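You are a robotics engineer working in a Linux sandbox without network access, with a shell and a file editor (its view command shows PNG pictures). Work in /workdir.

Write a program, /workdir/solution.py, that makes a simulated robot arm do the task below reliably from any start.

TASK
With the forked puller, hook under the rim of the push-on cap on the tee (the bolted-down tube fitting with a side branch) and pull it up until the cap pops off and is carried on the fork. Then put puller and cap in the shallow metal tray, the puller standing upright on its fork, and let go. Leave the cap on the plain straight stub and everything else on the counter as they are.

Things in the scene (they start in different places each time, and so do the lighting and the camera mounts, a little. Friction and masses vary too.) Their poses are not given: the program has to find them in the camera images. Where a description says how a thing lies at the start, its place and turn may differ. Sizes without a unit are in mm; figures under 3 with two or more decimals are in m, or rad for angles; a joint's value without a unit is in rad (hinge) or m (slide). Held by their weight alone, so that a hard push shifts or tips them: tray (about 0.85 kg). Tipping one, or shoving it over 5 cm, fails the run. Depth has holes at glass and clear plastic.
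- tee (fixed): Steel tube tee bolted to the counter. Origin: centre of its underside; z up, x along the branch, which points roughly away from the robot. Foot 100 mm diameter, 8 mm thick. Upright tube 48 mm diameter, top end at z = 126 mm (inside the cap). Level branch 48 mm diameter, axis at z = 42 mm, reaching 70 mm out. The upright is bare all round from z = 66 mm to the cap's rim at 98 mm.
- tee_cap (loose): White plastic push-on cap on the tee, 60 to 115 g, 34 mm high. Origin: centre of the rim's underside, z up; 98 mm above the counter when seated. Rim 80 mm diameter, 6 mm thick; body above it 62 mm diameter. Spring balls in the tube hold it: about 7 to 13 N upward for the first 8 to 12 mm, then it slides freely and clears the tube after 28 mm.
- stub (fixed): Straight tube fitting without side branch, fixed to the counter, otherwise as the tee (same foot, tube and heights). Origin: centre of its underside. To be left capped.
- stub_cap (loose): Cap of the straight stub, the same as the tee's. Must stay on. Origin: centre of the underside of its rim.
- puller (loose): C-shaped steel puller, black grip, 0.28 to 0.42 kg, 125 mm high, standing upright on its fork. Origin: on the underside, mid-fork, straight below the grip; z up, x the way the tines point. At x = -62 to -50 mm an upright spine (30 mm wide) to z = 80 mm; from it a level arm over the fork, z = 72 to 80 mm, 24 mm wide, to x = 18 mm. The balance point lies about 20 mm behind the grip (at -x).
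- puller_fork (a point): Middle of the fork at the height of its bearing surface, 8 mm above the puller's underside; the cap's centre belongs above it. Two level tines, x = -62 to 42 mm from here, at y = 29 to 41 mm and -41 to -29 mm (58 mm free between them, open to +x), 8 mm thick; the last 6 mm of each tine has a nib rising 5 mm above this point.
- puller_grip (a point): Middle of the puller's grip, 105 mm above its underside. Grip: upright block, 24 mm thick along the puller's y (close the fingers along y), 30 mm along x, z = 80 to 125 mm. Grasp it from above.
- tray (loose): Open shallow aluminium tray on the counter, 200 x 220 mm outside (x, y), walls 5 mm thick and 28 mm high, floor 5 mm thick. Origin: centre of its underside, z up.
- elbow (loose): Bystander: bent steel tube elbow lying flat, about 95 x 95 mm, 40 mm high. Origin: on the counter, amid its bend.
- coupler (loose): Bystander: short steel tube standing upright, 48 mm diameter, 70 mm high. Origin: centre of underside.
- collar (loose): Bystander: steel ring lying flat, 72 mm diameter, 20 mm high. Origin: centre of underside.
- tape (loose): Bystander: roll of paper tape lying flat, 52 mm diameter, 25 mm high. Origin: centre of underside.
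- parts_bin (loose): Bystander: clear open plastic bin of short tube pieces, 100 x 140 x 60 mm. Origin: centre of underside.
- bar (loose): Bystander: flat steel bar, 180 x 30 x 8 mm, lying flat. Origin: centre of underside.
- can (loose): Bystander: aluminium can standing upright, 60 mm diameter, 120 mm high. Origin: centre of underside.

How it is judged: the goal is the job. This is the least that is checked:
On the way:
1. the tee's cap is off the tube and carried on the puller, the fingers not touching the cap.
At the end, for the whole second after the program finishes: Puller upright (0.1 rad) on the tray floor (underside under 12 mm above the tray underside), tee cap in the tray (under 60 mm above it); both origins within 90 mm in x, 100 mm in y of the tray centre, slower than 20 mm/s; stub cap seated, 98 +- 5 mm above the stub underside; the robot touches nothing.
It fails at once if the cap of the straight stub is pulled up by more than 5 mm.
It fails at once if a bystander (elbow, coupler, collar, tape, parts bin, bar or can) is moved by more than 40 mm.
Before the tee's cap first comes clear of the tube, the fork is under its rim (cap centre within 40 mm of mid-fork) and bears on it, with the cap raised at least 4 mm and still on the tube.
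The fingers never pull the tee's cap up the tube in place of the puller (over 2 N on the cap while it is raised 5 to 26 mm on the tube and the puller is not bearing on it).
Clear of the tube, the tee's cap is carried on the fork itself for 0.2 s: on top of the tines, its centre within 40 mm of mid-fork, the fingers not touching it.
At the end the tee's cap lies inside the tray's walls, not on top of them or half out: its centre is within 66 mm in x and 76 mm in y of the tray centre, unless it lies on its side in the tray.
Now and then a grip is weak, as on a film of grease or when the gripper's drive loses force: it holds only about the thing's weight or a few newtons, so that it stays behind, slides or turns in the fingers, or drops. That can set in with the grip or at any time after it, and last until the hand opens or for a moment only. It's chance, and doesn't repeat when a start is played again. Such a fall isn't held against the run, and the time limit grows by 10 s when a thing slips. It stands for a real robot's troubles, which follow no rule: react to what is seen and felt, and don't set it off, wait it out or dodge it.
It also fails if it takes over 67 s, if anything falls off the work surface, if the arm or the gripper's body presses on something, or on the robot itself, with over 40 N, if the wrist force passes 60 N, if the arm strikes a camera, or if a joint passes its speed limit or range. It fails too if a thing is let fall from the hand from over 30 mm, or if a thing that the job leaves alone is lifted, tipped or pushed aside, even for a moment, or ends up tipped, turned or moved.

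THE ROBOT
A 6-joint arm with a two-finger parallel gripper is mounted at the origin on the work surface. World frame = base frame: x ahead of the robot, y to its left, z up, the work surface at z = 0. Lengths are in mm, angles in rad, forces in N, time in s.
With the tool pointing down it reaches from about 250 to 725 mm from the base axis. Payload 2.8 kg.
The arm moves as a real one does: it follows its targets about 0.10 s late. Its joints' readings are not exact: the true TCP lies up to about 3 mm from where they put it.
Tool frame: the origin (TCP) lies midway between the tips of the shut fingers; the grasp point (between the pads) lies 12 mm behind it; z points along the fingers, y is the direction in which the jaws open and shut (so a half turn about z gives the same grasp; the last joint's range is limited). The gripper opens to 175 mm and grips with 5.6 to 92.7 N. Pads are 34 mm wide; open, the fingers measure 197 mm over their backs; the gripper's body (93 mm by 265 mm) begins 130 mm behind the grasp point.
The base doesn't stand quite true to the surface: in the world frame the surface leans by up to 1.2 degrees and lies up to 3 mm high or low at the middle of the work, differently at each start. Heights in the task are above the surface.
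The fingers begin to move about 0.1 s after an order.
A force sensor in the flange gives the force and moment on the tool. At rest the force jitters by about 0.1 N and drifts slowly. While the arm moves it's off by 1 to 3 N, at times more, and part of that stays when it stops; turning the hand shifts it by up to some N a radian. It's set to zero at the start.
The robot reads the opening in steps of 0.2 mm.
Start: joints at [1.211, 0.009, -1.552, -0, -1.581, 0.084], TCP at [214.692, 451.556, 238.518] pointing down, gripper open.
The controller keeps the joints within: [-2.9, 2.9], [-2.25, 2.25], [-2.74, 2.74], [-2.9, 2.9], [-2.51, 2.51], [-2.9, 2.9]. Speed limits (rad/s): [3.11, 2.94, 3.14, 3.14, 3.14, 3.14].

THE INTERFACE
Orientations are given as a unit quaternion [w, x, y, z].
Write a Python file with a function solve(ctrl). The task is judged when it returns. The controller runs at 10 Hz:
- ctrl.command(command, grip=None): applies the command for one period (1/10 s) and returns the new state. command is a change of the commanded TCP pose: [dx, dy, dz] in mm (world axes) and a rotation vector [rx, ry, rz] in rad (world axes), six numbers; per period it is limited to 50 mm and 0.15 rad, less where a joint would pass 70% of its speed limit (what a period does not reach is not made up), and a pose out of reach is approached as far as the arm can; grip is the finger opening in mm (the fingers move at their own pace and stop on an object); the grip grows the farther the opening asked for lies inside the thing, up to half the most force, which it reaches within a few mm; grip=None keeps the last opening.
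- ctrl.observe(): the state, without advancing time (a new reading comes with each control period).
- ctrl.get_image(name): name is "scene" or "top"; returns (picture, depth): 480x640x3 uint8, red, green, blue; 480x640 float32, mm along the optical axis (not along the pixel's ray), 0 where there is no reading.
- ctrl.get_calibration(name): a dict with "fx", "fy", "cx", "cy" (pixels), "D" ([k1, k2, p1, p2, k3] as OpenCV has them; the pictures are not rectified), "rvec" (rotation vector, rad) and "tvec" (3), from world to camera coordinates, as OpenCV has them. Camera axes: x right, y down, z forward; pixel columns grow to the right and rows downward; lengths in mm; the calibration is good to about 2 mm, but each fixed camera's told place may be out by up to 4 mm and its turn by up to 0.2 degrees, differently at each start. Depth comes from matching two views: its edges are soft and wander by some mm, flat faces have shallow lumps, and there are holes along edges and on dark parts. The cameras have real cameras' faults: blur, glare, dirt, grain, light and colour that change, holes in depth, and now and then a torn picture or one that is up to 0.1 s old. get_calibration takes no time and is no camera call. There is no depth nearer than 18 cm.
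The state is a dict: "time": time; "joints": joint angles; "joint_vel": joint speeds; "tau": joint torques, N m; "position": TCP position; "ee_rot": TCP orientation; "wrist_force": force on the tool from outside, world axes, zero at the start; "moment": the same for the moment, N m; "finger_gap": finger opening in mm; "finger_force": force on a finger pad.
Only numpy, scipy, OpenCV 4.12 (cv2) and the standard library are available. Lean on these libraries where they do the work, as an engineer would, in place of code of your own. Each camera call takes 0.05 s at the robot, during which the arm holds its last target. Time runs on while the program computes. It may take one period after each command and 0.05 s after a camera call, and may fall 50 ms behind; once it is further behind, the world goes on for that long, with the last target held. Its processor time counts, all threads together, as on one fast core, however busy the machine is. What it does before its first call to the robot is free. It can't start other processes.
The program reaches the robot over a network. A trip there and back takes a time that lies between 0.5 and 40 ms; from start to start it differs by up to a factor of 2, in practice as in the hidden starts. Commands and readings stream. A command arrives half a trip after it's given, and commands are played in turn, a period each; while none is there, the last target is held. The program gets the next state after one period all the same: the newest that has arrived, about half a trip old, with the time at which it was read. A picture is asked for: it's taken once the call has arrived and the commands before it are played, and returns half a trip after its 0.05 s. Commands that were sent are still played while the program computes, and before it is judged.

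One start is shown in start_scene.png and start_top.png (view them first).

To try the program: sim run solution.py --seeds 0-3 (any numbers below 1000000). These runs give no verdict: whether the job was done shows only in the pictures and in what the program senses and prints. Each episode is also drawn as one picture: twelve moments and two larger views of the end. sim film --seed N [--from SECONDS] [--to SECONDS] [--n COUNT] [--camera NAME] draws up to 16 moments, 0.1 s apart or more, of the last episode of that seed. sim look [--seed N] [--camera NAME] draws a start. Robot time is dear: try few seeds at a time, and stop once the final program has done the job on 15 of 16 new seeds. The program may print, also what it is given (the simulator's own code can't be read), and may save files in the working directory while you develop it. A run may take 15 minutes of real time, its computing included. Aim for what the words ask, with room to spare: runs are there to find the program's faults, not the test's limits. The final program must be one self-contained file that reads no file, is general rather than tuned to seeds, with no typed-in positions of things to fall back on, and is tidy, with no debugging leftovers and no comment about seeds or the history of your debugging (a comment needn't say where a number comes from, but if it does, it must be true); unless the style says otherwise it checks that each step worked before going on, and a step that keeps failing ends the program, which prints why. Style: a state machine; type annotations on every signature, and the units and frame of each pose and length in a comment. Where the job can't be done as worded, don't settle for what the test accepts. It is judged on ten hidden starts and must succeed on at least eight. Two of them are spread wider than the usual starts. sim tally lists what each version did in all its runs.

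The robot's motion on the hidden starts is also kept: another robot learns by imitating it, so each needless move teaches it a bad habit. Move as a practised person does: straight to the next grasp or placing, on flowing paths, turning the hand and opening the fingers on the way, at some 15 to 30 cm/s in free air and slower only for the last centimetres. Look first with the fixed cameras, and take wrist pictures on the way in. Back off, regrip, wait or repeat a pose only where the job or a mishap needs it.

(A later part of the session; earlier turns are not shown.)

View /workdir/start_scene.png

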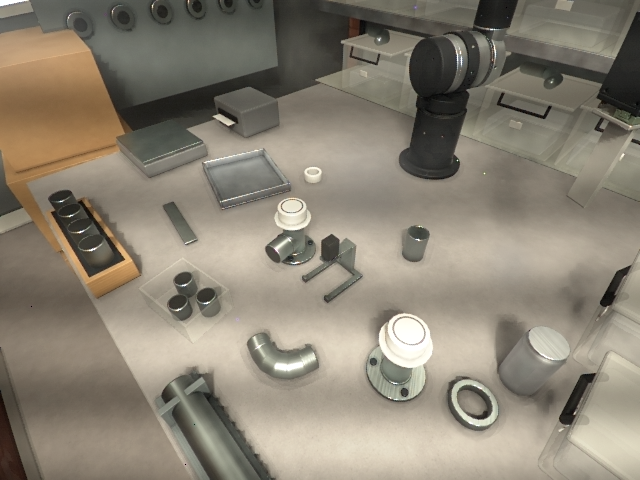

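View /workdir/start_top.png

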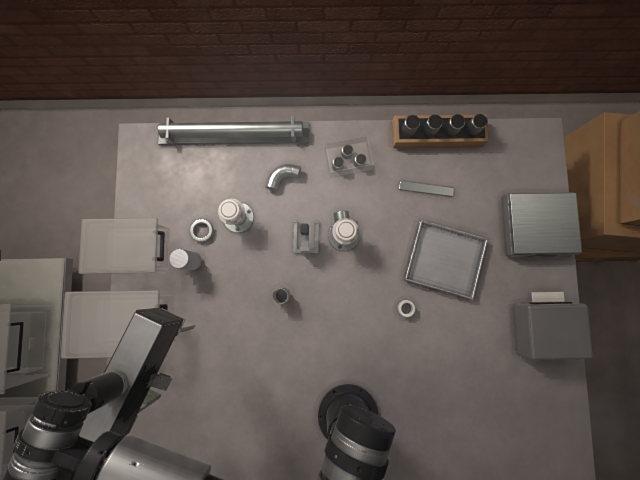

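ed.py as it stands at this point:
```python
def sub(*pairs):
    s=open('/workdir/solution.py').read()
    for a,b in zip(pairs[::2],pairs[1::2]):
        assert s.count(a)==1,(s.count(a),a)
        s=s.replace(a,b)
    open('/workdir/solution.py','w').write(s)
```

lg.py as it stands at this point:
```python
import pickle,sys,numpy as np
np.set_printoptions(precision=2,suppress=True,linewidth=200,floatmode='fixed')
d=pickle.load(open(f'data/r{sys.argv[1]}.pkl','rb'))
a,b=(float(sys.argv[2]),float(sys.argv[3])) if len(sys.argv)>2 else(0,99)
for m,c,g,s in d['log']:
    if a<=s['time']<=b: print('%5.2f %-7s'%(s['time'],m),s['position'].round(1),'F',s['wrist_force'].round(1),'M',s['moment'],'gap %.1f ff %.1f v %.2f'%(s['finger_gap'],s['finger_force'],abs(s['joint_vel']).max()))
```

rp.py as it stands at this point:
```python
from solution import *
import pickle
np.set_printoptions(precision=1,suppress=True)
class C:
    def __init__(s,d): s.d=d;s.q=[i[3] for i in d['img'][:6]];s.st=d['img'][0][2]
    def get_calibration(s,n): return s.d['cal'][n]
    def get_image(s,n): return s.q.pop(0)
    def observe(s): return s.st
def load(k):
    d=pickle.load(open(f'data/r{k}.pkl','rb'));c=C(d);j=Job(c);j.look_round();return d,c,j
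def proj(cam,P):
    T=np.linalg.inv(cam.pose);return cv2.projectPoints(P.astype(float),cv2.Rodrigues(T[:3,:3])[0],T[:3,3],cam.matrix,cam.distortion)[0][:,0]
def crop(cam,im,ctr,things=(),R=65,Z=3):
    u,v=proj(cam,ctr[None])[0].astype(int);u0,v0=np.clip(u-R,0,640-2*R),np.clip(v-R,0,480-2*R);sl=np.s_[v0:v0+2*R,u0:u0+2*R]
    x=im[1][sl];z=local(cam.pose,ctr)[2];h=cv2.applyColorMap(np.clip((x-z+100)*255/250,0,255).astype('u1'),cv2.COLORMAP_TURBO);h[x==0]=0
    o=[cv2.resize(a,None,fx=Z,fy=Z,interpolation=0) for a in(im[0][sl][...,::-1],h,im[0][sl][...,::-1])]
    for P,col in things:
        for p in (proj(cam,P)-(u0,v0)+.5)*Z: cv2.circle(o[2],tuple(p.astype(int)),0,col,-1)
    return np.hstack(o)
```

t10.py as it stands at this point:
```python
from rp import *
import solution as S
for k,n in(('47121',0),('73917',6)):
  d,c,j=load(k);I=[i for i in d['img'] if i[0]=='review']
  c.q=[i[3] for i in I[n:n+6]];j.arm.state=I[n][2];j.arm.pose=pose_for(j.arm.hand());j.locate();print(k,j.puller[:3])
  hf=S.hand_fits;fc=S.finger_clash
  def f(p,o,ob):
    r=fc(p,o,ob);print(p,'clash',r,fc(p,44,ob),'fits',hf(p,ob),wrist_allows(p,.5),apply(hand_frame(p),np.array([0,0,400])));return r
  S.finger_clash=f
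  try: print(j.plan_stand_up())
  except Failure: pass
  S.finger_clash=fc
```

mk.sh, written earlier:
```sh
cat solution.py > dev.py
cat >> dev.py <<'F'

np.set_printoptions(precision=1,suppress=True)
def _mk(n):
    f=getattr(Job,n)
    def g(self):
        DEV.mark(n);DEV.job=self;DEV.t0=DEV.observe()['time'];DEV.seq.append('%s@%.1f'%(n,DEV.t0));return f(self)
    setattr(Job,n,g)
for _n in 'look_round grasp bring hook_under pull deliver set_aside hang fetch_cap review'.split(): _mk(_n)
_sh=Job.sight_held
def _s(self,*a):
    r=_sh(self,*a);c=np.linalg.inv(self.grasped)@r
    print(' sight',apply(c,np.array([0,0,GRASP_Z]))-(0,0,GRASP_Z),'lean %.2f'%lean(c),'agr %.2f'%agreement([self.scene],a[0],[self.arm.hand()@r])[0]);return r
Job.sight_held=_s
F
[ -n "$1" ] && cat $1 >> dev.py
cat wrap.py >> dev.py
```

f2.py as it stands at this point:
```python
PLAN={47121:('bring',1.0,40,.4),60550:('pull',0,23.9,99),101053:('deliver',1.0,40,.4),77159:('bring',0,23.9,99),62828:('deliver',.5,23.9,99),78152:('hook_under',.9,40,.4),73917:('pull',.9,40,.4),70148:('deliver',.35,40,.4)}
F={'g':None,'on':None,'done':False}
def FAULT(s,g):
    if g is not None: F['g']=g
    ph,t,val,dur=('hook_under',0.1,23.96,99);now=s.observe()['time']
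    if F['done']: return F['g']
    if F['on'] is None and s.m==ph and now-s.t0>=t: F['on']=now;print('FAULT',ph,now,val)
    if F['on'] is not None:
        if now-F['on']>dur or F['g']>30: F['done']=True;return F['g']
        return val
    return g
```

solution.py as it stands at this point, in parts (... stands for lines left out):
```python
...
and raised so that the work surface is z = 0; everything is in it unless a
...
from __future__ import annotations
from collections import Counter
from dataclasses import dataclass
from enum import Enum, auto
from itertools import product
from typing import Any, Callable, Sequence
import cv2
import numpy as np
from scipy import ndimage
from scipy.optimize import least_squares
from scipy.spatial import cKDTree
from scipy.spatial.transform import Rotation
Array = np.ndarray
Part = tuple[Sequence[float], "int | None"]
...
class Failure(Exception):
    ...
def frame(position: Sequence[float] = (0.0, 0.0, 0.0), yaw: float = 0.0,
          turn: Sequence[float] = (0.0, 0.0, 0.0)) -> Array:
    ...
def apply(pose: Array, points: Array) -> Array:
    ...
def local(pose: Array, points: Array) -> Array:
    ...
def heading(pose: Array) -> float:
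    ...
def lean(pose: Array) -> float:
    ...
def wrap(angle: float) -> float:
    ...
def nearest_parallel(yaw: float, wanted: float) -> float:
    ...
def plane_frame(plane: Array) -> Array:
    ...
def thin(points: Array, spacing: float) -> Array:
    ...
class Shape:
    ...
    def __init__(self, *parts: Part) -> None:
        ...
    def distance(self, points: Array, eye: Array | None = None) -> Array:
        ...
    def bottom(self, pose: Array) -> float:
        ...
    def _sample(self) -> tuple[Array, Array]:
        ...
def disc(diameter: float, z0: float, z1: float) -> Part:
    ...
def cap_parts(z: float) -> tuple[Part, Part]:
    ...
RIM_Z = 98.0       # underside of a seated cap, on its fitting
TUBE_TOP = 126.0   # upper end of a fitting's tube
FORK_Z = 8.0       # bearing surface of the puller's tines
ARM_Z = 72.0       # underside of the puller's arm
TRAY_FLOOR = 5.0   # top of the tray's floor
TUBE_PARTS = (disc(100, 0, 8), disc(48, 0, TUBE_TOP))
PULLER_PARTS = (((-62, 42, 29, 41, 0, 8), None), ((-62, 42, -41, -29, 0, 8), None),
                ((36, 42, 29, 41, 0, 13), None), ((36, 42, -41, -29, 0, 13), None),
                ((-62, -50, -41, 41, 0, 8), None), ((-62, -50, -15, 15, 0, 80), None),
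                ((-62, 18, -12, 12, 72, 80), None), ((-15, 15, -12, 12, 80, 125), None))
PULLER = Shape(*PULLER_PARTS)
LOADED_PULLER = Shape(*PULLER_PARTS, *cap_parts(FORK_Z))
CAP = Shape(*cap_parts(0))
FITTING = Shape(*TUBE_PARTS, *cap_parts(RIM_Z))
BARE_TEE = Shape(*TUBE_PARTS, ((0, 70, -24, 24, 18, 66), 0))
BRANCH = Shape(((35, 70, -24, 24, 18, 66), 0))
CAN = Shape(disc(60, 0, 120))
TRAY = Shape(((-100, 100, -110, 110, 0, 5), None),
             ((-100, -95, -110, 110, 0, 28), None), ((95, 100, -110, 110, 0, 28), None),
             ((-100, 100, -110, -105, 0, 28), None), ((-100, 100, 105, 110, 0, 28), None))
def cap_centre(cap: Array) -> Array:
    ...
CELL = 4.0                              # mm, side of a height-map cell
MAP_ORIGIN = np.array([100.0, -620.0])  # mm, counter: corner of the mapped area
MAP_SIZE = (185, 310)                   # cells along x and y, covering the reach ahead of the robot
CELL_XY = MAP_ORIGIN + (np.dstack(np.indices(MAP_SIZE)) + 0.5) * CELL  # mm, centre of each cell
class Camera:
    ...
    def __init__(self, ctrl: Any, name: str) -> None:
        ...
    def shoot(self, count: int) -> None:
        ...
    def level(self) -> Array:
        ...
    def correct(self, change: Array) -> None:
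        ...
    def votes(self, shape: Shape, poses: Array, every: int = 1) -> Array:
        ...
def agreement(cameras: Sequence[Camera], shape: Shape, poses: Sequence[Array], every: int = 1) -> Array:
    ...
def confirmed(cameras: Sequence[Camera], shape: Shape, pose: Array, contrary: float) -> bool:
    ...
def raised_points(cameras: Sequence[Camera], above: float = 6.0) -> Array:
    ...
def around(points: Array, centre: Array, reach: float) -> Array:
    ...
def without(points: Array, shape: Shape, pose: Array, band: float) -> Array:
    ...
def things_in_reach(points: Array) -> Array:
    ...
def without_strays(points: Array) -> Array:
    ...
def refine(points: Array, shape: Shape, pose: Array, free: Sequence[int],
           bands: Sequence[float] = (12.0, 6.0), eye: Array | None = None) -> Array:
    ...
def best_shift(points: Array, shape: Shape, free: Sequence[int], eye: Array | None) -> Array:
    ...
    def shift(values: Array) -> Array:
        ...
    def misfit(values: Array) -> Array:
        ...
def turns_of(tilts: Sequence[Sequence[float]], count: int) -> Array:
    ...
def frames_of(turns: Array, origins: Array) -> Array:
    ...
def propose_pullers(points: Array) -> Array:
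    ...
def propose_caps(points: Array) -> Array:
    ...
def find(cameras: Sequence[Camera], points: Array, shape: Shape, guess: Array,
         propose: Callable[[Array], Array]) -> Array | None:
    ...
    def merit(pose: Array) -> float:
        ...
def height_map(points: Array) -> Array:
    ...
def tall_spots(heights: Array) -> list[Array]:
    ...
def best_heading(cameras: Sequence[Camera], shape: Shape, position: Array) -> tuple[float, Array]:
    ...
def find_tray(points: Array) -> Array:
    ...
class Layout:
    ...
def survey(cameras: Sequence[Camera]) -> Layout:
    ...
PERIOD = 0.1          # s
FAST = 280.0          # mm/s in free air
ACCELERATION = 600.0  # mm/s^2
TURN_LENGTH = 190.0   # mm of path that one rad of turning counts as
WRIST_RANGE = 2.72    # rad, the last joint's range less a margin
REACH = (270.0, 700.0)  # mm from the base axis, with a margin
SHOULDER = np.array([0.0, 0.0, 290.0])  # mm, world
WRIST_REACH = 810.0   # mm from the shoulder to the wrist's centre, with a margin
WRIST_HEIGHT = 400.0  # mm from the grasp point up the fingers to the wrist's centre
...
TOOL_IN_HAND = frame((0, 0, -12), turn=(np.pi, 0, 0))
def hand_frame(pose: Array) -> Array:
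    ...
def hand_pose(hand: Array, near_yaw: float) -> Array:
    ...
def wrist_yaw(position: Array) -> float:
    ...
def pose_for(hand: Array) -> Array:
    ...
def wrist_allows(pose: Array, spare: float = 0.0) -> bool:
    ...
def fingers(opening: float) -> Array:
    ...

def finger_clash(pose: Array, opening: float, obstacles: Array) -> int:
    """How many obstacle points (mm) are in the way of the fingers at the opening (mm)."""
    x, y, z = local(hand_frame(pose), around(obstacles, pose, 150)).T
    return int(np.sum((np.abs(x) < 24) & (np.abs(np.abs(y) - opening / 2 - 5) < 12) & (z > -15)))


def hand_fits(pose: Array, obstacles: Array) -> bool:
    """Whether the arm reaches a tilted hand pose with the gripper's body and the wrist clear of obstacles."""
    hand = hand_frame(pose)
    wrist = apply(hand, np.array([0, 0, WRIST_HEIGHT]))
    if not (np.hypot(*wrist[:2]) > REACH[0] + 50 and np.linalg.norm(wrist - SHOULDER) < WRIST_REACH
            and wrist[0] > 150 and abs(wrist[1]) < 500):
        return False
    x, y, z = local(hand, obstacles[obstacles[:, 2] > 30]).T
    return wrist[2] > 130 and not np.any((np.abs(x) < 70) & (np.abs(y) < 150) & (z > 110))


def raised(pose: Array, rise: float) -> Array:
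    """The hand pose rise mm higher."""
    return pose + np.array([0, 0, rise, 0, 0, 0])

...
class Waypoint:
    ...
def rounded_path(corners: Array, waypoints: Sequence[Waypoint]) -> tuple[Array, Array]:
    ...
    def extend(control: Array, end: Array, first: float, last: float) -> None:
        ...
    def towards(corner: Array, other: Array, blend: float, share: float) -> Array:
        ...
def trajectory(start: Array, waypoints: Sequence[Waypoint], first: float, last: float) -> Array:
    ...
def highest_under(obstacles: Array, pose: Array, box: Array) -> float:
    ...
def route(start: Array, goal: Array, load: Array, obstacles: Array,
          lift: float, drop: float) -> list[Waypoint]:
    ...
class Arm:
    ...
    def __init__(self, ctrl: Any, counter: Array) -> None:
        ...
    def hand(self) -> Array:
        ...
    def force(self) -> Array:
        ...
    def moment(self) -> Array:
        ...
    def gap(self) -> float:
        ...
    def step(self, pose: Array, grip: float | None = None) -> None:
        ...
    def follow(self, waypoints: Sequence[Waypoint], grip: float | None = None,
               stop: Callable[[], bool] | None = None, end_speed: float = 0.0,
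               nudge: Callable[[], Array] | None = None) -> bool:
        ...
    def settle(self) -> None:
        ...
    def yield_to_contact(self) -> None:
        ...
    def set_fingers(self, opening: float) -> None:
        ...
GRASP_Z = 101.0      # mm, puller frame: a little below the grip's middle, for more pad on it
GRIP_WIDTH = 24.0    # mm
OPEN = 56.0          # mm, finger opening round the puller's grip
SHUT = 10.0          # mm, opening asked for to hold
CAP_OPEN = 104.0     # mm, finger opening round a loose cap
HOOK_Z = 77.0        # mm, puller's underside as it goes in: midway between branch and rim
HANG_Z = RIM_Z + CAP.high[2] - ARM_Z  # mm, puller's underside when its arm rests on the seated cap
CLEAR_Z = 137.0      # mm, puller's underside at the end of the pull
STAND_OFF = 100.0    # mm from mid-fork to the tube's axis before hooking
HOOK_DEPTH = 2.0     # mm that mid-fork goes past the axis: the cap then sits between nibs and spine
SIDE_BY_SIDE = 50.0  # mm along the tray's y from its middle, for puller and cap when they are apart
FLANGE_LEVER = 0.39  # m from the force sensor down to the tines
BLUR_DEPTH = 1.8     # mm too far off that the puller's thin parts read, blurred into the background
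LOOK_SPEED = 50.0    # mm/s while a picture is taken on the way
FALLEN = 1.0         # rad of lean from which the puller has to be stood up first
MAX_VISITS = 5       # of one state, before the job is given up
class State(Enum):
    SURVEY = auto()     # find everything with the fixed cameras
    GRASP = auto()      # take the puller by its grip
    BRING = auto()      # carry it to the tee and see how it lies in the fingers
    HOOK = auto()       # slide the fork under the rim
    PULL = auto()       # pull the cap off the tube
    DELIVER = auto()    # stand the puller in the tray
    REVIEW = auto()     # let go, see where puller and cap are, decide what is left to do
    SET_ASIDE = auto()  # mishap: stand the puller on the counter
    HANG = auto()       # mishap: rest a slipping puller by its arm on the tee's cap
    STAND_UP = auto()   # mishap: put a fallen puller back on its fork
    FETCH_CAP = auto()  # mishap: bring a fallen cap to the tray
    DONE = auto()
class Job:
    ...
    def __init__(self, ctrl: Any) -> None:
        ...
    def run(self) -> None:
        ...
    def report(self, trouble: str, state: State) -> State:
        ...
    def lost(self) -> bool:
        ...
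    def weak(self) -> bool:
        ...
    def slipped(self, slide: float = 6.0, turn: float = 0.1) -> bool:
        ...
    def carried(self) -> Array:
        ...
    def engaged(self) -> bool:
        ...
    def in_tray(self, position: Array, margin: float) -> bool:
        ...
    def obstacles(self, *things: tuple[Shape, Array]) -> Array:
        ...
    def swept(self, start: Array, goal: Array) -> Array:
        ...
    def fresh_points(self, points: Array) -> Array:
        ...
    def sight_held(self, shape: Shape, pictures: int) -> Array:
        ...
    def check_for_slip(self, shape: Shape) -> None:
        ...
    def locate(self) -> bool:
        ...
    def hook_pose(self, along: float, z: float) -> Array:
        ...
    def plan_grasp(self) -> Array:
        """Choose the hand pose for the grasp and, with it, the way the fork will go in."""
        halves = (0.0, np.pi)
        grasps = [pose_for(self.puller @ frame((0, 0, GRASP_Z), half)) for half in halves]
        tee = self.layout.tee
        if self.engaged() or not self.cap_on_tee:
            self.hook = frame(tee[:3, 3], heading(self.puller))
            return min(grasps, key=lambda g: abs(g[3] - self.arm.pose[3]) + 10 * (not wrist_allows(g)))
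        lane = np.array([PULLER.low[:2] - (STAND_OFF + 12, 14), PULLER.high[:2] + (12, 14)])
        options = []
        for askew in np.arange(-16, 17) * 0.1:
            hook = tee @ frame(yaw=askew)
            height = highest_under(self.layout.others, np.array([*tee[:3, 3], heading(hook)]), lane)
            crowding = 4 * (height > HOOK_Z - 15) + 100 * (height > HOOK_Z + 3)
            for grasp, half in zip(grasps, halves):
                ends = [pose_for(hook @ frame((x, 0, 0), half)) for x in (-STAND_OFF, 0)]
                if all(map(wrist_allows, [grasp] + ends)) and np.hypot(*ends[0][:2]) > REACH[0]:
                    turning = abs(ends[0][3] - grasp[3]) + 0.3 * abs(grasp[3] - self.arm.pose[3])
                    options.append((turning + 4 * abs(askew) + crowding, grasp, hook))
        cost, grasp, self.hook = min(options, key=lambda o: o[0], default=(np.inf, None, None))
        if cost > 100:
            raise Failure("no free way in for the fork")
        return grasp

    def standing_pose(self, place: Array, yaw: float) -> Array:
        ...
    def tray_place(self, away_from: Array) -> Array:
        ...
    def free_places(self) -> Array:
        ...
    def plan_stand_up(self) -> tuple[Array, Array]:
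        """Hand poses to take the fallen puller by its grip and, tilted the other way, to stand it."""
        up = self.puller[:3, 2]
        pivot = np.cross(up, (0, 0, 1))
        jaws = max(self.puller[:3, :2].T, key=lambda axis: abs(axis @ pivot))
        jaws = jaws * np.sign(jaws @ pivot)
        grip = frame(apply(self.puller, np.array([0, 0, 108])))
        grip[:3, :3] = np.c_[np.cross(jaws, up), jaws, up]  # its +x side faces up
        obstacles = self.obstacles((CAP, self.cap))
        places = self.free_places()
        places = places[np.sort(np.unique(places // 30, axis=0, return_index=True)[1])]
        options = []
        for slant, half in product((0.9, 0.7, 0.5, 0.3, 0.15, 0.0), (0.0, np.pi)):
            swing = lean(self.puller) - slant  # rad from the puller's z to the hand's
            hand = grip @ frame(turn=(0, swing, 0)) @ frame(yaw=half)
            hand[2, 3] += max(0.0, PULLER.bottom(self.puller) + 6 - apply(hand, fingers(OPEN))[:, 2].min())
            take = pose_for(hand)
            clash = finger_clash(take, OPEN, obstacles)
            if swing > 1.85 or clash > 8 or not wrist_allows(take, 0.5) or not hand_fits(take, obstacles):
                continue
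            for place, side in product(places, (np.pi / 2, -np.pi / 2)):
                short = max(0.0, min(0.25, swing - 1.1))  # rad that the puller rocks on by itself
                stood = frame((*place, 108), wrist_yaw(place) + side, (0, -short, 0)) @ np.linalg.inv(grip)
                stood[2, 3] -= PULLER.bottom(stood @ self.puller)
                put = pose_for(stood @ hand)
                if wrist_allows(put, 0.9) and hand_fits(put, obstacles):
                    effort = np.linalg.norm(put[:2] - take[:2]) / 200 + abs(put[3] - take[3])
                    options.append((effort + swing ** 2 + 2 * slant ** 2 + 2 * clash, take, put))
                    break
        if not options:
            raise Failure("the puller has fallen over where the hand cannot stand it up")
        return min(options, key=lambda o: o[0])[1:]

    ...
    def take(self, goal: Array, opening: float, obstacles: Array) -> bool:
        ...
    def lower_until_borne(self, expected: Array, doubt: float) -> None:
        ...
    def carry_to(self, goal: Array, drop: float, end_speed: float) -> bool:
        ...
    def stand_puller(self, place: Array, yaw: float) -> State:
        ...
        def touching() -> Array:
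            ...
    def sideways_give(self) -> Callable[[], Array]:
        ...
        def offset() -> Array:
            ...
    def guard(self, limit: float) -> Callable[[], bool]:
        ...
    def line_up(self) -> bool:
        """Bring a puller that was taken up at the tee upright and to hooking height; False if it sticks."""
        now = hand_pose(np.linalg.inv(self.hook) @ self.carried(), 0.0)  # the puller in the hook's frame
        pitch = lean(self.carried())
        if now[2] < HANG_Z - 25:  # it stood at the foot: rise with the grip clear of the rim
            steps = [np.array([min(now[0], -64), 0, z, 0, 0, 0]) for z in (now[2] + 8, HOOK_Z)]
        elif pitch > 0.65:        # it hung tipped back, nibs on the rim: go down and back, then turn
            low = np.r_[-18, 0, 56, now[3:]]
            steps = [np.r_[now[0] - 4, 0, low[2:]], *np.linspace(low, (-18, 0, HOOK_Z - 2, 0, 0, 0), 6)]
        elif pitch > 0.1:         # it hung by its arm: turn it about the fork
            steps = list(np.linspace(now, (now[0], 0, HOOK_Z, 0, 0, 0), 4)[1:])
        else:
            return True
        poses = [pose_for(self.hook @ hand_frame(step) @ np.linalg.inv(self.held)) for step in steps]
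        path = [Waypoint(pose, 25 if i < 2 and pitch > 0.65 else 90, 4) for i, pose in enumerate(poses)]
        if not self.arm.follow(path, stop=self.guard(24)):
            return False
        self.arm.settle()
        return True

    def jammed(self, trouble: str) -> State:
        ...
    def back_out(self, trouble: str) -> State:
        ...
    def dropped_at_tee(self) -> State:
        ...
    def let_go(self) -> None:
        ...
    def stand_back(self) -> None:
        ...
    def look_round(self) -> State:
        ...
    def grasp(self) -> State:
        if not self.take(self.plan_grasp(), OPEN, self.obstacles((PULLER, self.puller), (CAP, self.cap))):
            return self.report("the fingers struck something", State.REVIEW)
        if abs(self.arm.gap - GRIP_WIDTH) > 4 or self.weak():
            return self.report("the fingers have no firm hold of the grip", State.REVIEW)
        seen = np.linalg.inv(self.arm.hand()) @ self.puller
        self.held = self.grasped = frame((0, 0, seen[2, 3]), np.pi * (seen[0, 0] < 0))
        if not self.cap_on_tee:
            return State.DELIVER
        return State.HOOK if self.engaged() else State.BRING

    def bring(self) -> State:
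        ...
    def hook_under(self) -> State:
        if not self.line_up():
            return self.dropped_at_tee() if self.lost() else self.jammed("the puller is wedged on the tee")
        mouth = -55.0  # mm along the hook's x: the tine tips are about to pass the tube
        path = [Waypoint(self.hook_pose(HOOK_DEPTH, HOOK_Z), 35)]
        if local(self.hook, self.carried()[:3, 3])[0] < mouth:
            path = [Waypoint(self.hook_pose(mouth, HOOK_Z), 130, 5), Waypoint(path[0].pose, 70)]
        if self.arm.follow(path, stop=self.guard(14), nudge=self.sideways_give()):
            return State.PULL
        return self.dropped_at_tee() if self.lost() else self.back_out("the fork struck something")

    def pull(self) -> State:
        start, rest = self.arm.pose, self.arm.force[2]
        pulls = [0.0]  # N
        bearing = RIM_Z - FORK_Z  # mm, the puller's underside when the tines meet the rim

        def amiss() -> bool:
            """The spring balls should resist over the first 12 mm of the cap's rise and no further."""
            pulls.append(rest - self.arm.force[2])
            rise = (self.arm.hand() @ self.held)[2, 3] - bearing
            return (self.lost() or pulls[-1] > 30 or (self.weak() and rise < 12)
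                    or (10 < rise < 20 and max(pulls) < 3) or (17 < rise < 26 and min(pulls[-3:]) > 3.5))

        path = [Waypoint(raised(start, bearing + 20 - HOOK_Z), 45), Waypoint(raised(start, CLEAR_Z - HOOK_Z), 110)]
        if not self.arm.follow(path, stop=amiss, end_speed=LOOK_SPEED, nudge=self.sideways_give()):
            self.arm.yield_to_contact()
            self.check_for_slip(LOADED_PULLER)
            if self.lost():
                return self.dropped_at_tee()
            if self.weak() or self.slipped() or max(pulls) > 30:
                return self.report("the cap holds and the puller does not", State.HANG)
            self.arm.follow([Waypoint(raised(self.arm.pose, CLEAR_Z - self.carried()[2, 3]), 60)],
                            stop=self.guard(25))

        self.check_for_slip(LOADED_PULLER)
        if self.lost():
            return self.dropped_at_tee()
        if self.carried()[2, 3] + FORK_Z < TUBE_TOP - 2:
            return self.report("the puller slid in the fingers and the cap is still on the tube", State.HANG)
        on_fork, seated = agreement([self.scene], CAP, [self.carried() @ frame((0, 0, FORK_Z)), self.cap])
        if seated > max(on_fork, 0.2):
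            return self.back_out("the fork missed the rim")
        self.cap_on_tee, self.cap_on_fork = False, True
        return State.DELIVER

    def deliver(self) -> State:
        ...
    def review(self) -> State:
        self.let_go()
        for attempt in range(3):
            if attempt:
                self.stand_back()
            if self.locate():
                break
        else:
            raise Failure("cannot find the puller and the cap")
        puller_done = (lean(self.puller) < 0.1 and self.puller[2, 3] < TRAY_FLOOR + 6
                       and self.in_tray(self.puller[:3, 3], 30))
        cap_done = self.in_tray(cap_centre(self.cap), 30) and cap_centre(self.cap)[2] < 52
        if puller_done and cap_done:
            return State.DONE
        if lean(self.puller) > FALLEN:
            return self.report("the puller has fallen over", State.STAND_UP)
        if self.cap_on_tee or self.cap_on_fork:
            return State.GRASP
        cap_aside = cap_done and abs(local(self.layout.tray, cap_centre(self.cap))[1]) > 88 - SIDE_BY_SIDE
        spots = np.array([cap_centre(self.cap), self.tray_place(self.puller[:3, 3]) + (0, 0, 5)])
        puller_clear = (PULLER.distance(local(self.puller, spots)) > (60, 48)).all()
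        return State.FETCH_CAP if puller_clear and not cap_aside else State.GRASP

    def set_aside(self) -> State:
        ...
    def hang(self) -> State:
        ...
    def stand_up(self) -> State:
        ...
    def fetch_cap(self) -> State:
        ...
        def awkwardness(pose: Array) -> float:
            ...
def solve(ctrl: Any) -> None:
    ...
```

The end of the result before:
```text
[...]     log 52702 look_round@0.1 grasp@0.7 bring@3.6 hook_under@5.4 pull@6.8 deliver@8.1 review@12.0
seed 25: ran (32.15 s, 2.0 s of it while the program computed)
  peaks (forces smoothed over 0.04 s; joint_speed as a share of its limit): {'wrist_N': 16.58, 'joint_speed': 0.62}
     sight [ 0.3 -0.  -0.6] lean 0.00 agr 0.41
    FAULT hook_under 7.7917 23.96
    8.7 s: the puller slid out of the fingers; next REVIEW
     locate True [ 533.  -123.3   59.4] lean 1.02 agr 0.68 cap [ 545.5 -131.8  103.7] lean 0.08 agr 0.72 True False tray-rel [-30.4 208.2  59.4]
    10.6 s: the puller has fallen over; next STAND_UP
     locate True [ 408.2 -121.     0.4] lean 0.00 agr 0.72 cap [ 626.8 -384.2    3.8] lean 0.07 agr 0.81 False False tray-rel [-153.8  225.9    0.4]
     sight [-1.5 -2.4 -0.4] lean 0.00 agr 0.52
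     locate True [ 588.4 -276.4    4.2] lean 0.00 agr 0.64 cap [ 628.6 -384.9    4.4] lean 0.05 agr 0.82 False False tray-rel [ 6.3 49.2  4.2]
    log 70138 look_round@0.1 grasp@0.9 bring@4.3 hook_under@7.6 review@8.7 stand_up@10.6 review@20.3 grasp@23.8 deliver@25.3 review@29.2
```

```bash
cd /workdir; python3 - <<'E'
from ed import sub
sub('''        grasps = [pose_for(self.puller @ frame((0, 0, GRASP_Z), half)) for half in halves]
''','''        for slant in (0.0, 0.25, 0.5, 0.75):  # rad by which the hand leans less than a tipped-back puller
            grip = self.puller @ frame((0, 0, GRASP_Z), turn=(0, slant, 0))
            if lean(grip) < 0.5 or wrist_reaches(grip):
                break
        grasps = [pose_for(grip @ frame(yaw=half)) for half in halves]
''',
'''def hand_fits(pose: Array, obstacles: Array) -> bool:
    """Whether the arm reaches a tilted hand pose with the gripper's body and the wrist clear of obstacles."""
    hand = hand_frame(pose)
    wrist = apply(hand, np.array([0, 0, WRIST_HEIGHT]))
    if not (np.hypot(*wrist[:2]) > REACH[0] + 50 and np.linalg.norm(wrist - SHOULDER) < WRIST_REACH
            and wrist[0] > 150 and abs(wrist[1]) < 500):
        return False
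    x, y, z = local(hand, obstacles[obstacles[:, 2] > 30]).T
    return wrist[2] > 130 and not np.any((np.abs(x) < 70) & (np.abs(y) < 150) & (z > 110))
''','''def wrist_reaches(hand: Array) -> bool:
    """Whether the wrist of a tilted hand at the frame is in reach, over the counter and off the base."""
    wrist = apply(hand, np.array([0, 0, WRIST_HEIGHT]))
    return bool(np.hypot(*wrist[:2]) > REACH[0] and np.linalg.norm(wrist - SHOULDER) < WRIST_REACH
                and wrist[0] > 150 and abs(wrist[1]) < 500 and wrist[2] > 130)


def hand_fits(pose: Array, obstacles: Array) -> bool:
    """Whether a tilted hand pose is in reach, with the gripper's body clear of the obstacle points (mm)."""
    hand = hand_frame(pose)
    x, y, z = local(hand, obstacles[obstacles[:, 2] > 30]).T
    return wrist_reaches(hand) and not np.any((np.abs(x) < 70) & (np.abs(y) < 150) & (z > 110))
''',
'''        seen = np.linalg.inv(self.arm.hand()) @ self.puller
        self.held = self.grasped = frame((0, 0, seen[2, 3]), np.pi * (seen[0, 0] < 0))
''','''        self.held = self.grasped = np.linalg.inv(hand_frame(self.arm.pose)) @ self.puller
''',
'''            low = np.r_[-18, 0, 56, now[3:]]
            steps = [np.r_[now[0] - 4, 0, low[2:]], *np.linspace(low, (-18, 0, HOOK_Z - 2, 0, 0, 0), 6)]
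''','''            down = np.r_[now[0] - 4, 0, max(56, 10 - PULLER.low[0] * np.sin(pitch)), now[3:]]  # heel off the foot
            back = np.r_[-18, 0, 56, now[3:] * min(1, 0.8 / pitch)]
            steps = [down, *np.linspace(back, (-18, 0, HOOK_Z - 2, 0, 0, 0), 6)]
''',
"25 if i < 2 and pitch > 0.65 else 90, 4)","40 if i < 2 and pitch > 0.65 else 130, 4)",
'''nudge=self.sideways_give()):
            return State.PULL
''','''nudge=self.sideways_give()):
            return State.PULL if lean(self.held) < 0.2 else self.report("the hold is aslant", State.HANG)
''',
"        if lean(self.puller) > FALLEN:\n","        if lean(self.puller) > FALLEN + 0.3 * self.engaged():\n",
"wrist_allows(put, 0.9) and hand_fits(put, obstacles)","wrist_allows(put, 0.9) and hand_fits(put, obstacles)")
E
sh mk.sh fault.py; sim run dev.py --seeds 13 | grep -v -e printed -e drawn
run(){ sed "s/PLAN\[int.*1000)\]/$2/" fault.py > f2.py; sh mk.sh f2.py; sim run dev.py --seeds $1 | grep -v -e printed -e drawn -e ' run$'; }
run 25 "('hook_under',0.1,23.96,99)"
```

```text
seed 13: ran (36.06 s, 2.24 s of it while the program computed)
  peaks (forces smoothed over 0.04 s; joint_speed as a share of its limit): {'wrist_N': 18.69, 'joint_speed': 0.39}
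     sight [0.1 2.5 0.7] lean 0.00 agr 0.51
    FAULT hook_under 8.0167 40
    8.3 s: the puller slid out of the fingers; next REVIEW
     locate False [487.2 313.4  60. ] lean 0.00 agr -0.07 cap [487.2 313.4  98. ] lean 0.00 agr 0.78 True False tray-rel [263.5 638.4  60. ]
     locate True [497.5 311.   70.1] lean 0.88 agr 0.40 cap [484.9 314.3  99.9] lean 0.04 agr 0.75 True False tray-rel [273.3 632.7  70.1]
    22.6 s: the hold is aslant; next HANG
     locate True [490.7 312.2  59.8] lean 0.00 agr 0.43 cap [482.9 315.  103.9] lean 0.15 agr 0.52 True False tray-rel [259.3 639.2  59.8]
     sight [0.6 1.  2.1] lean 0.00 agr 0.54
     sight [-5.3  0.4  8.6] lean 0.00 agr 0.49
     locate True [ 454.9 -374.4    3.5] lean 0.00 agr 0.38 cap [ 453.4 -381.4   12.6] lean 0.04 agr 0.69 False True tray-rel [ 7.2 -0.7  3.5]
    log 78152 look_round@0.1 grasp@0.9 bring@4.1 hook_under@7.0 review@8.3 grasp@14.4 hook_under@17.9 hang@22.6 review@24.1 grasp@25.9 hook_under@27.1 pull@27.7 deliver@28.9 review@33.2
1 run
seed 25: ran (21.41 s, 1.32 s of it while the program computed)
  peaks (forces smoothed over 0.04 s; joint_speed as a share of its limit): {'wrist_N': 30.26, 'joint_speed': 0.47}
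     sight [-0.3 -2.7 -0.8] lean 0.00 agr 0.45
    FAULT hook_under 7.575 23.96
    8.2 s: the puller slid out of the fingers; next REVIEW
     locate True [ 534.6 -126.    62.5] lean 1.10 agr 0.69 cap [ 542.9 -132.4  106.1] lean 0.18 agr 0.78 True False tray-rel [-28.9 204.7  62.5]
    18.1 s: the puller is wedged on the tee; next REVIEW
     locate True [437.7  -6.7  99.6] lean 2.41 agr 0.58 cap [ 543.1 -132.5  104.8] lean 0.17 agr 0.79 True False tray-rel [-111.3  335.6   99.6]
    20.1 s: the puller has fallen over; next STAND_UP
    Giving up: the puller has fallen over where the hand cannot stand it up
    log 70138 look_round@0.1 grasp@0.8 bring@4.1 hook_under@7.4 review@8.2 grasp@10.0 hook_under@12.9 review@18.1 stand_up@20.1
```

```bash
cd /workdir; python3 lg.py 70138 12.5 19 | cut -c1-130; cat > t10.py <<'E'
from rp import *
import solution as S
for k,n in(('70138',6),):
  d,c,j=load(k);I=[i for i in d['img'] if i[0]=='review']
  c.q=[i[3] for i in I[n:n+6]];j.arm.state=I[n][2];j.arm.pose=pose_for(j.arm.hand());j.locate();print(k,j.puller[:3])
  hf=S.hand_fits;fc=S.finger_clash
  def f(p,o,ob):
    r=fc(p,o,ob);print(p,'clash',r,fc(p,44,ob),'fits',hf(p,ob),wrist_allows(p,.5),apply(hand_frame(p),np.array([0,0,400])));return r
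  S.finger_clash=f
  try: print(j.plan_stand_up())
  except Failure: pass
E
python3 t10.py
```

```text
12.50 grasp   [470.50 -68.80 103.50] F [ 0.30 -0.10  1.10] M [ 0.79  0.86 -0.04] gap 55.9 ff 0.0 v 0.12
12.60 grasp   [471.90 -70.20 100.40] F [ 0.20 -0.40  1.00] M [ 0.76  0.83 -0.02] gap 55.9 ff 0.0 v 0.09
12.70 grasp   [472.60 -71.20  98.40] F [ 0.40 -0.20  0.50] M [ 0.79  0.84 -0.04] gap 55.9 ff 0.0 v 0.03
12.80 grasp   [472.80 -71.30  98.20] F [0.40 0.10 1.20] M [ 0.76  0.86 -0.02] gap 40.3 ff 0.0 v 0.00
12.90 grasp   [472.90 -71.20  98.10] F [-0.10  1.40 -0.60] M [ 0.92  1.09 -0.04] gap 23.8 ff 46.1 v 0.01
13.00 hook_under [472.90 -71.20  98.20] F [ 0.60 -1.00  0.40] M [ 0.66  0.89 -0.07] gap 23.8 ff 46.1 v 0.02
13.10 hook_under [472.00 -70.50  98.20] F [ 1.10 -1.00 -0.80] M [0.75 0.76 0.04] gap 23.8 ff 46.1 v 0.09
13.20 hook_under [470.60 -68.50  99.00] F [ 0.10 -0.60 -4.30] M [ 1.30  1.59 -0.15] gap 23.8 ff 46.1 v 0.16
13.30 hook_under [471.50 -66.10 101.30] F [ 0.60 -0.00 -4.60] M [ 1.48  1.81 -0.11] gap 23.8 ff 46.1 v 0.18
13.40 hook_under [472.50 -66.10 102.80] F [ 0.10 -0.50 -4.30] M [ 1.37  1.64 -0.01] gap 23.8 ff 46.1 v 0.18
13.50 hook_under [473.10 -66.80 103.40] F [ 0.30  0.10 -2.90] M [ 1.15  1.33 -0.02] gap 23.8 ff 46.1 v 0.18
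13.60 hook_under [473.30 -67.50 103.80] F [-0.20 -0.10 -2.80] M [ 1.09  1.22 -0.01] gap 23.8 ff 46.1 v 0.18
13.70 hook_under [473.40 -67.90 104.10] F [ 0.00  0.20 -2.40] M [ 1.08  1.22 -0.04] gap 23.8 ff 46.1 v 0.17
13.80 hook_under [473.60 -68.20 104.30] F [-0.10 -0.10 -2.80] M [ 1.05  1.20 -0.03] gap 23.8 ff 46.1 v 0.17
13.90 hook_under [473.80 -68.50 104.70] F [-0.50  0.40 -3.00] M [ 1.03  1.13 -0.01] gap 23.8 ff 46.1 v 0.17
14.00 hook_under [474.10 -68.80 105.10] F [-0.50  0.10 -3.10] M [ 1.01  1.13 -0.01] gap 23.8 ff 46.1 v 0.17
14.10 hook_under [474.30 -69.00 105.50] F [-0.20  0.20 -2.60] M [ 0.99  1.14 -0.03] gap 23.8 ff 46.1 v 0.17
14.20 hook_under [474.60 -69.20 106.00] F [ 0.10  0.50 -3.20] M [ 1.00  1.10 -0.03] gap 23.8 ff 46.1 v 0.17
14.30 hook_under [474.90 -69.50 106.40] F [ 0.10  0.50 -2.90] M [ 0.95  1.09 -0.01] gap 23.8 ff 46.1 v 0.16
14.40 hook_under [475.20 -69.70 106.80] F [ 0.30 -0.10 -2.50] M [ 0.97  1.06 -0.03] gap 23.8 ff 46.1 v 0.16
14.50 hook_under [475.50 -69.90 107.30] F [-0.00  0.10 -2.50] M [ 0.95  1.03 -0.02] gap 23.8 ff 46.1 v 0.16
14.60 hook_under [475.70 -70.20 107.70] F [-0.30  0.20 -2.80] M [ 0.91  1.02 -0.00] gap 23.8 ff 46.1 v 0.16
14.70 hook_under [476.00 -70.40 108.20] F [-0.50  0.20 -2.60] M [ 0.91  1.00 -0.02] gap 23.8 ff 46.1 v 0.16
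14.80 hook_under [476.30 -70.60 108.60] F [ 0.00  0.10 -3.50] M [ 0.88  0.98 -0.03] gap 23.8 ff 46.1 v 0.15
14.90 hook_under [476.60 -70.90 109.00] F [ 0.20  0.50 -2.60] M [ 0.84  0.96 -0.02] gap 23.8 ff 46.1 v 0.15
15.00 hook_under [476.90 -71.10 109.50] F [ 0.40  0.50 -2.70] M [ 0.85  0.93 -0.02] gap 23.8 ff 46.1 v 0.15
15.10 hook_under [477.20 -71.30 109.90] F [ 0.50  0.20 -3.10] M [ 0.82  0.93 -0.02] gap 23.8 ff 46.1 v 0.15
15.20 hook_under [477.50 -71.60 110.40] F [-0.10  0.10 -2.50] M [ 0.83  0.90 -0.01] gap 23.8 ff 46.1 v 0.15
15.30 hook_under [477.70 -71.80 110.80] F [-0.00  0.50 -2.70] M [ 0.79  0.87 -0.02] gap 23.8 ff 46.1 v 0.14
15.40 hook_under [478.00 -72.00 111.30] F [ 0.10 -0.60 -2.70] M [ 0.79  0.85 -0.02] gap 23.8 ff 46.1 v 0.14
15.50 hook_under [478.30 -72.30 111.70] F [ 0.60 -0.20 -2.80] M [ 0.76  0.83 -0.02] gap 23.8 ff 46.1 v 0.14
15.60 hook_under [478.60 -72.50 112.20] F [ 0.10 -0.30 -3.20] M [ 0.73  0.81 -0.03] gap 23.8 ff 46.1 v 0.14
15.70 hook_under [478.90 -72.70 112.70] F [ 0.40 -0.30 -3.10] M [ 0.72  0.80 -0.02] gap 23.8 ff 46.1 v 0.13
15.80 hook_under [479.10 -73.00 113.10] F [-0.20 -0.00 -2.90] M [ 0.72  0.78 -0.02] gap 23.8 ff 46.1 v 0.13
15.90 hook_under [479.40 -73.20 113.60] F [ 0.30 -0.20 -3.10] M [ 0.69  0.76 -0.04] gap 23.8 ff 46.1 v 0.13
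16.00 hook_under [479.70 -73.40 114.10] F [-0.20  0.00 -3.50] M [ 0.66  0.73 -0.02] gap 23.8 ff 46.1 v 0.13
16.10 hook_under [479.90 -73.60 114.50] F [-0.30  0.60 -3.20] M [ 0.66  0.73 -0.02] gap 23.8 ff 46.1 v 0.16
16.20 hook_under [480.20 -73.70 115.60] F [-0.30  0.60 -3.90] M [ 0.66  0.77 -0.02] gap 23.8 ff 46.1 v 0.29
16.30 hook_under [481.80 -74.70 118.10] F [-0.70  0.20 -3.00] M [ 0.58  0.61 -0.01] gap 23.8 ff 46.1 v 0.38
16.40 hook_under [483.70 -76.40 120.80] F [-0.40  0.10 -3.10] M [ 0.51  0.53 -0.02] gap 23.8 ff 46.1 v 0.40
16.50 hook_under [485.20 -77.90 123.30] F [ 0.20 -0.20 -2.60] M [ 0.45  0.45 -0.01] gap 23.8 ff 46.1 v 0.40
16.60 hook_under [486.80 -79.30 126.00] F [ 0.40  0.00 -3.40] M [ 0.39  0.40 -0.00] gap 23.8 ff 46.1 v 0.41
16.70 hook_under [488.40 -80.60 128.60] F [-0.20  0.80 -1.80] M [ 0.34  0.33 -0.00] gap 23.8 ff 46.1 v 0.41
16.80 hook_under [490.20 -82.00 131.10] F [-0.40  0.10 -2.50] M [ 0.27  0.25 -0.02] gap 23.8 ff 46.1 v 0.41
16.90 hook_under [491.90 -83.50 133.40] F [ 0.40  0.30 -3.50] M [ 0.21  0.19 -0.01] gap 23.8 ff 46.1 v 0.42
17.00 hook_under [493.70 -85.00 135.70] F [ 0.00  0.60 -3.30] M [ 0.13  0.13 -0.01] gap 23.8 ff 46.1 v 0.42
17.10 hook_under [495.10 -86.00 137.90] F [-1.40  3.30 -3.70] M [ 0.80  0.64 -0.00] gap 23.8 ff 46.1 v 0.42
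17.20 hook_under [496.00 -87.00 140.00] F [-3.40  3.50 -2.70] M [ 0.80  0.87 -0.00] gap 23.8 ff 46.1 v 0.43
17.30 hook_under [499.00 -89.40 142.40] F [-0.00  0.80 -3.10] M [0.07 0.08 0.01] gap 23.8 ff 46.1 v 0.44
17.40 hook_under [500.30 -90.70 144.40] F [-3.90  2.80 -2.30] M [ 0.66  0.85 -0.02] gap 23.8 ff 46.1 v 0.43
17.50 hook_under [500.80 -91.20 146.00] F [-7.70  6.40 -2.70] M [ 1.58  1.78 -0.02] gap 23.8 ff 46.1 v 0.44
17.60 hook_under [501.30 -91.70 147.70] F [-10.80   9.00  -2.40] M [ 2.40  2.66 -0.05] gap 23.8 ff 46.1 v 0.44
17.70 hook_under [502.50 -92.50 149.80] F [-11.90  10.60  -1.20] M [ 2.77  3.05 -0.05] gap 23.8 ff 46.1 v 0.46
17.80 hook_under [504.60 -94.40 151.90] F [-12.80  10.50  -1.30] M [ 2.76  3.32 -0.04] gap 23.8 ff 46.1 v 0.46
17.90 hook_under [505.30 -95.00 153.50] F [-17.30  15.30  -0.70] M [ 3.80  4.27 -0.08] gap 23.8 ff 46.1 v 0.46
18.00 hook_under [505.90 -95.60 155.20] F [-21.00  19.10   0.20] M [ 4.74  5.34 -0.09] gap 23.8 ff 46.1 v 0.47
18.10 hook_under [506.00 -96.00 155.50] F [-18.30  17.30  12.40] M [ 5.07  5.41 -0.15] gap 23.8 ff 46.1 v 0.03
18.20 review  [504.70 -95.20 153.90] F [-3.60  4.10 -4.30] M [ 0.46  0.41 -0.02] gap 23.8 ff 46.1 v 0.17
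18.30 review  [505.80 -96.20 155.80] F [ 0.60 -0.10  1.00] M [-0.33 -0.45  0.01] gap 39.5 ff 0.0 v 0.03
18.40 review  [506.40 -96.60 156.10] F [ 0.10 -0.30  0.70] M [-0.33 -0.49 -0.00] gap 53.8 ff 0.0 v 0.01
18.50 review  [506.20 -96.30 155.60] F [-0.10 -0.30 -0.10] M [-0.34 -0.49  0.01] gap 55.8 ff 0.0 v 0.04
18.60 review  [506.50 -96.30 156.90] F [ 0.40 -0.80 -0.70] M [-0.35 -0.47  0.00] gap 55.9 ff 0.0 v 0.12
18.70 review  [507.60 -97.10 161.00] F [ 0.30 -0.50 -1.50] M [-0.35 -0.44  0.01] gap 55.9 ff 0.0 v 0.23
18.80 review  [509.60 -98.30 168.20] F [ 0.80 -0.70 -0.40] M [-0.29 -0.41  0.02] gap 55.9 ff 0.0 v 0.33
18.90 review  [ 512.30 -100.20  178.00] F [ 1.10  0.40 -0.90] M [-0.25 -0.36 -0.01] gap 55.9 ff 0.0 v 0.42
19.00 review  [ 515.50 -102.50  190.10] F [ 0.60  0.10 -0.50] M [-0.15 -0.23  0.01] gap 55.9 ff 0.0 v 0.46
70138 [[ -0.4   0.9  -0.4 437.7]
 [  0.6   0.5   0.6  -6.7]
 [  0.7  -0.   -0.7  99.6]]
[398.1  53.8  24.2  -1.   -0.   -0.9] clash 0 0 fits False True [239.  324.  272.7]
[398.1  53.8  24.2   2.1   0.    0.9] clash 0 0 fits False True [239.  324.  272.7]
[398.1  53.8  23.6  -1.   -0.   -0.7] clash 0 0 fits False True [269.4 277.3 329.3]
[398.1  53.8  23.6   2.1   0.    0.7] clash 0 0 fits False True [269.4 277.3 329.3]
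[398.1  53.8  22.1  -1.   -0.   -0.5] clash 0 0 fits True True [304.9 221.8 373. ]
[398.1  53.8  22.1   2.1   0.    0.5] clash 0 0 fits True True [304.9 221.8 373. ]
[398.1  53.8  19.9  -1.   -0.   -0.3] clash 0 0 fits True True [344.1 159.6 401.9]
[398.1  53.8  19.9   2.1   0.    0.3] clash 0 0 fits True True [344.1 159.6 401.9]
[398.1  53.8  19.4  -1.   -0.   -0.2] clash 0 0 fits True True [375.  110.  414.8]
[398.1  53.8  19.4   2.1   0.    0.2] clash 0 0 fits True True [375.  110.  414.8]
[398.1  53.8  19.4  -1.   -0.   -0. ] clash 0 0 fits True True [406.4  59.1 419.3]
[398.1  53.8  19.4   2.1   0.    0. ] clash 0 0 fits True True [406.4  59.1 419.3]
```

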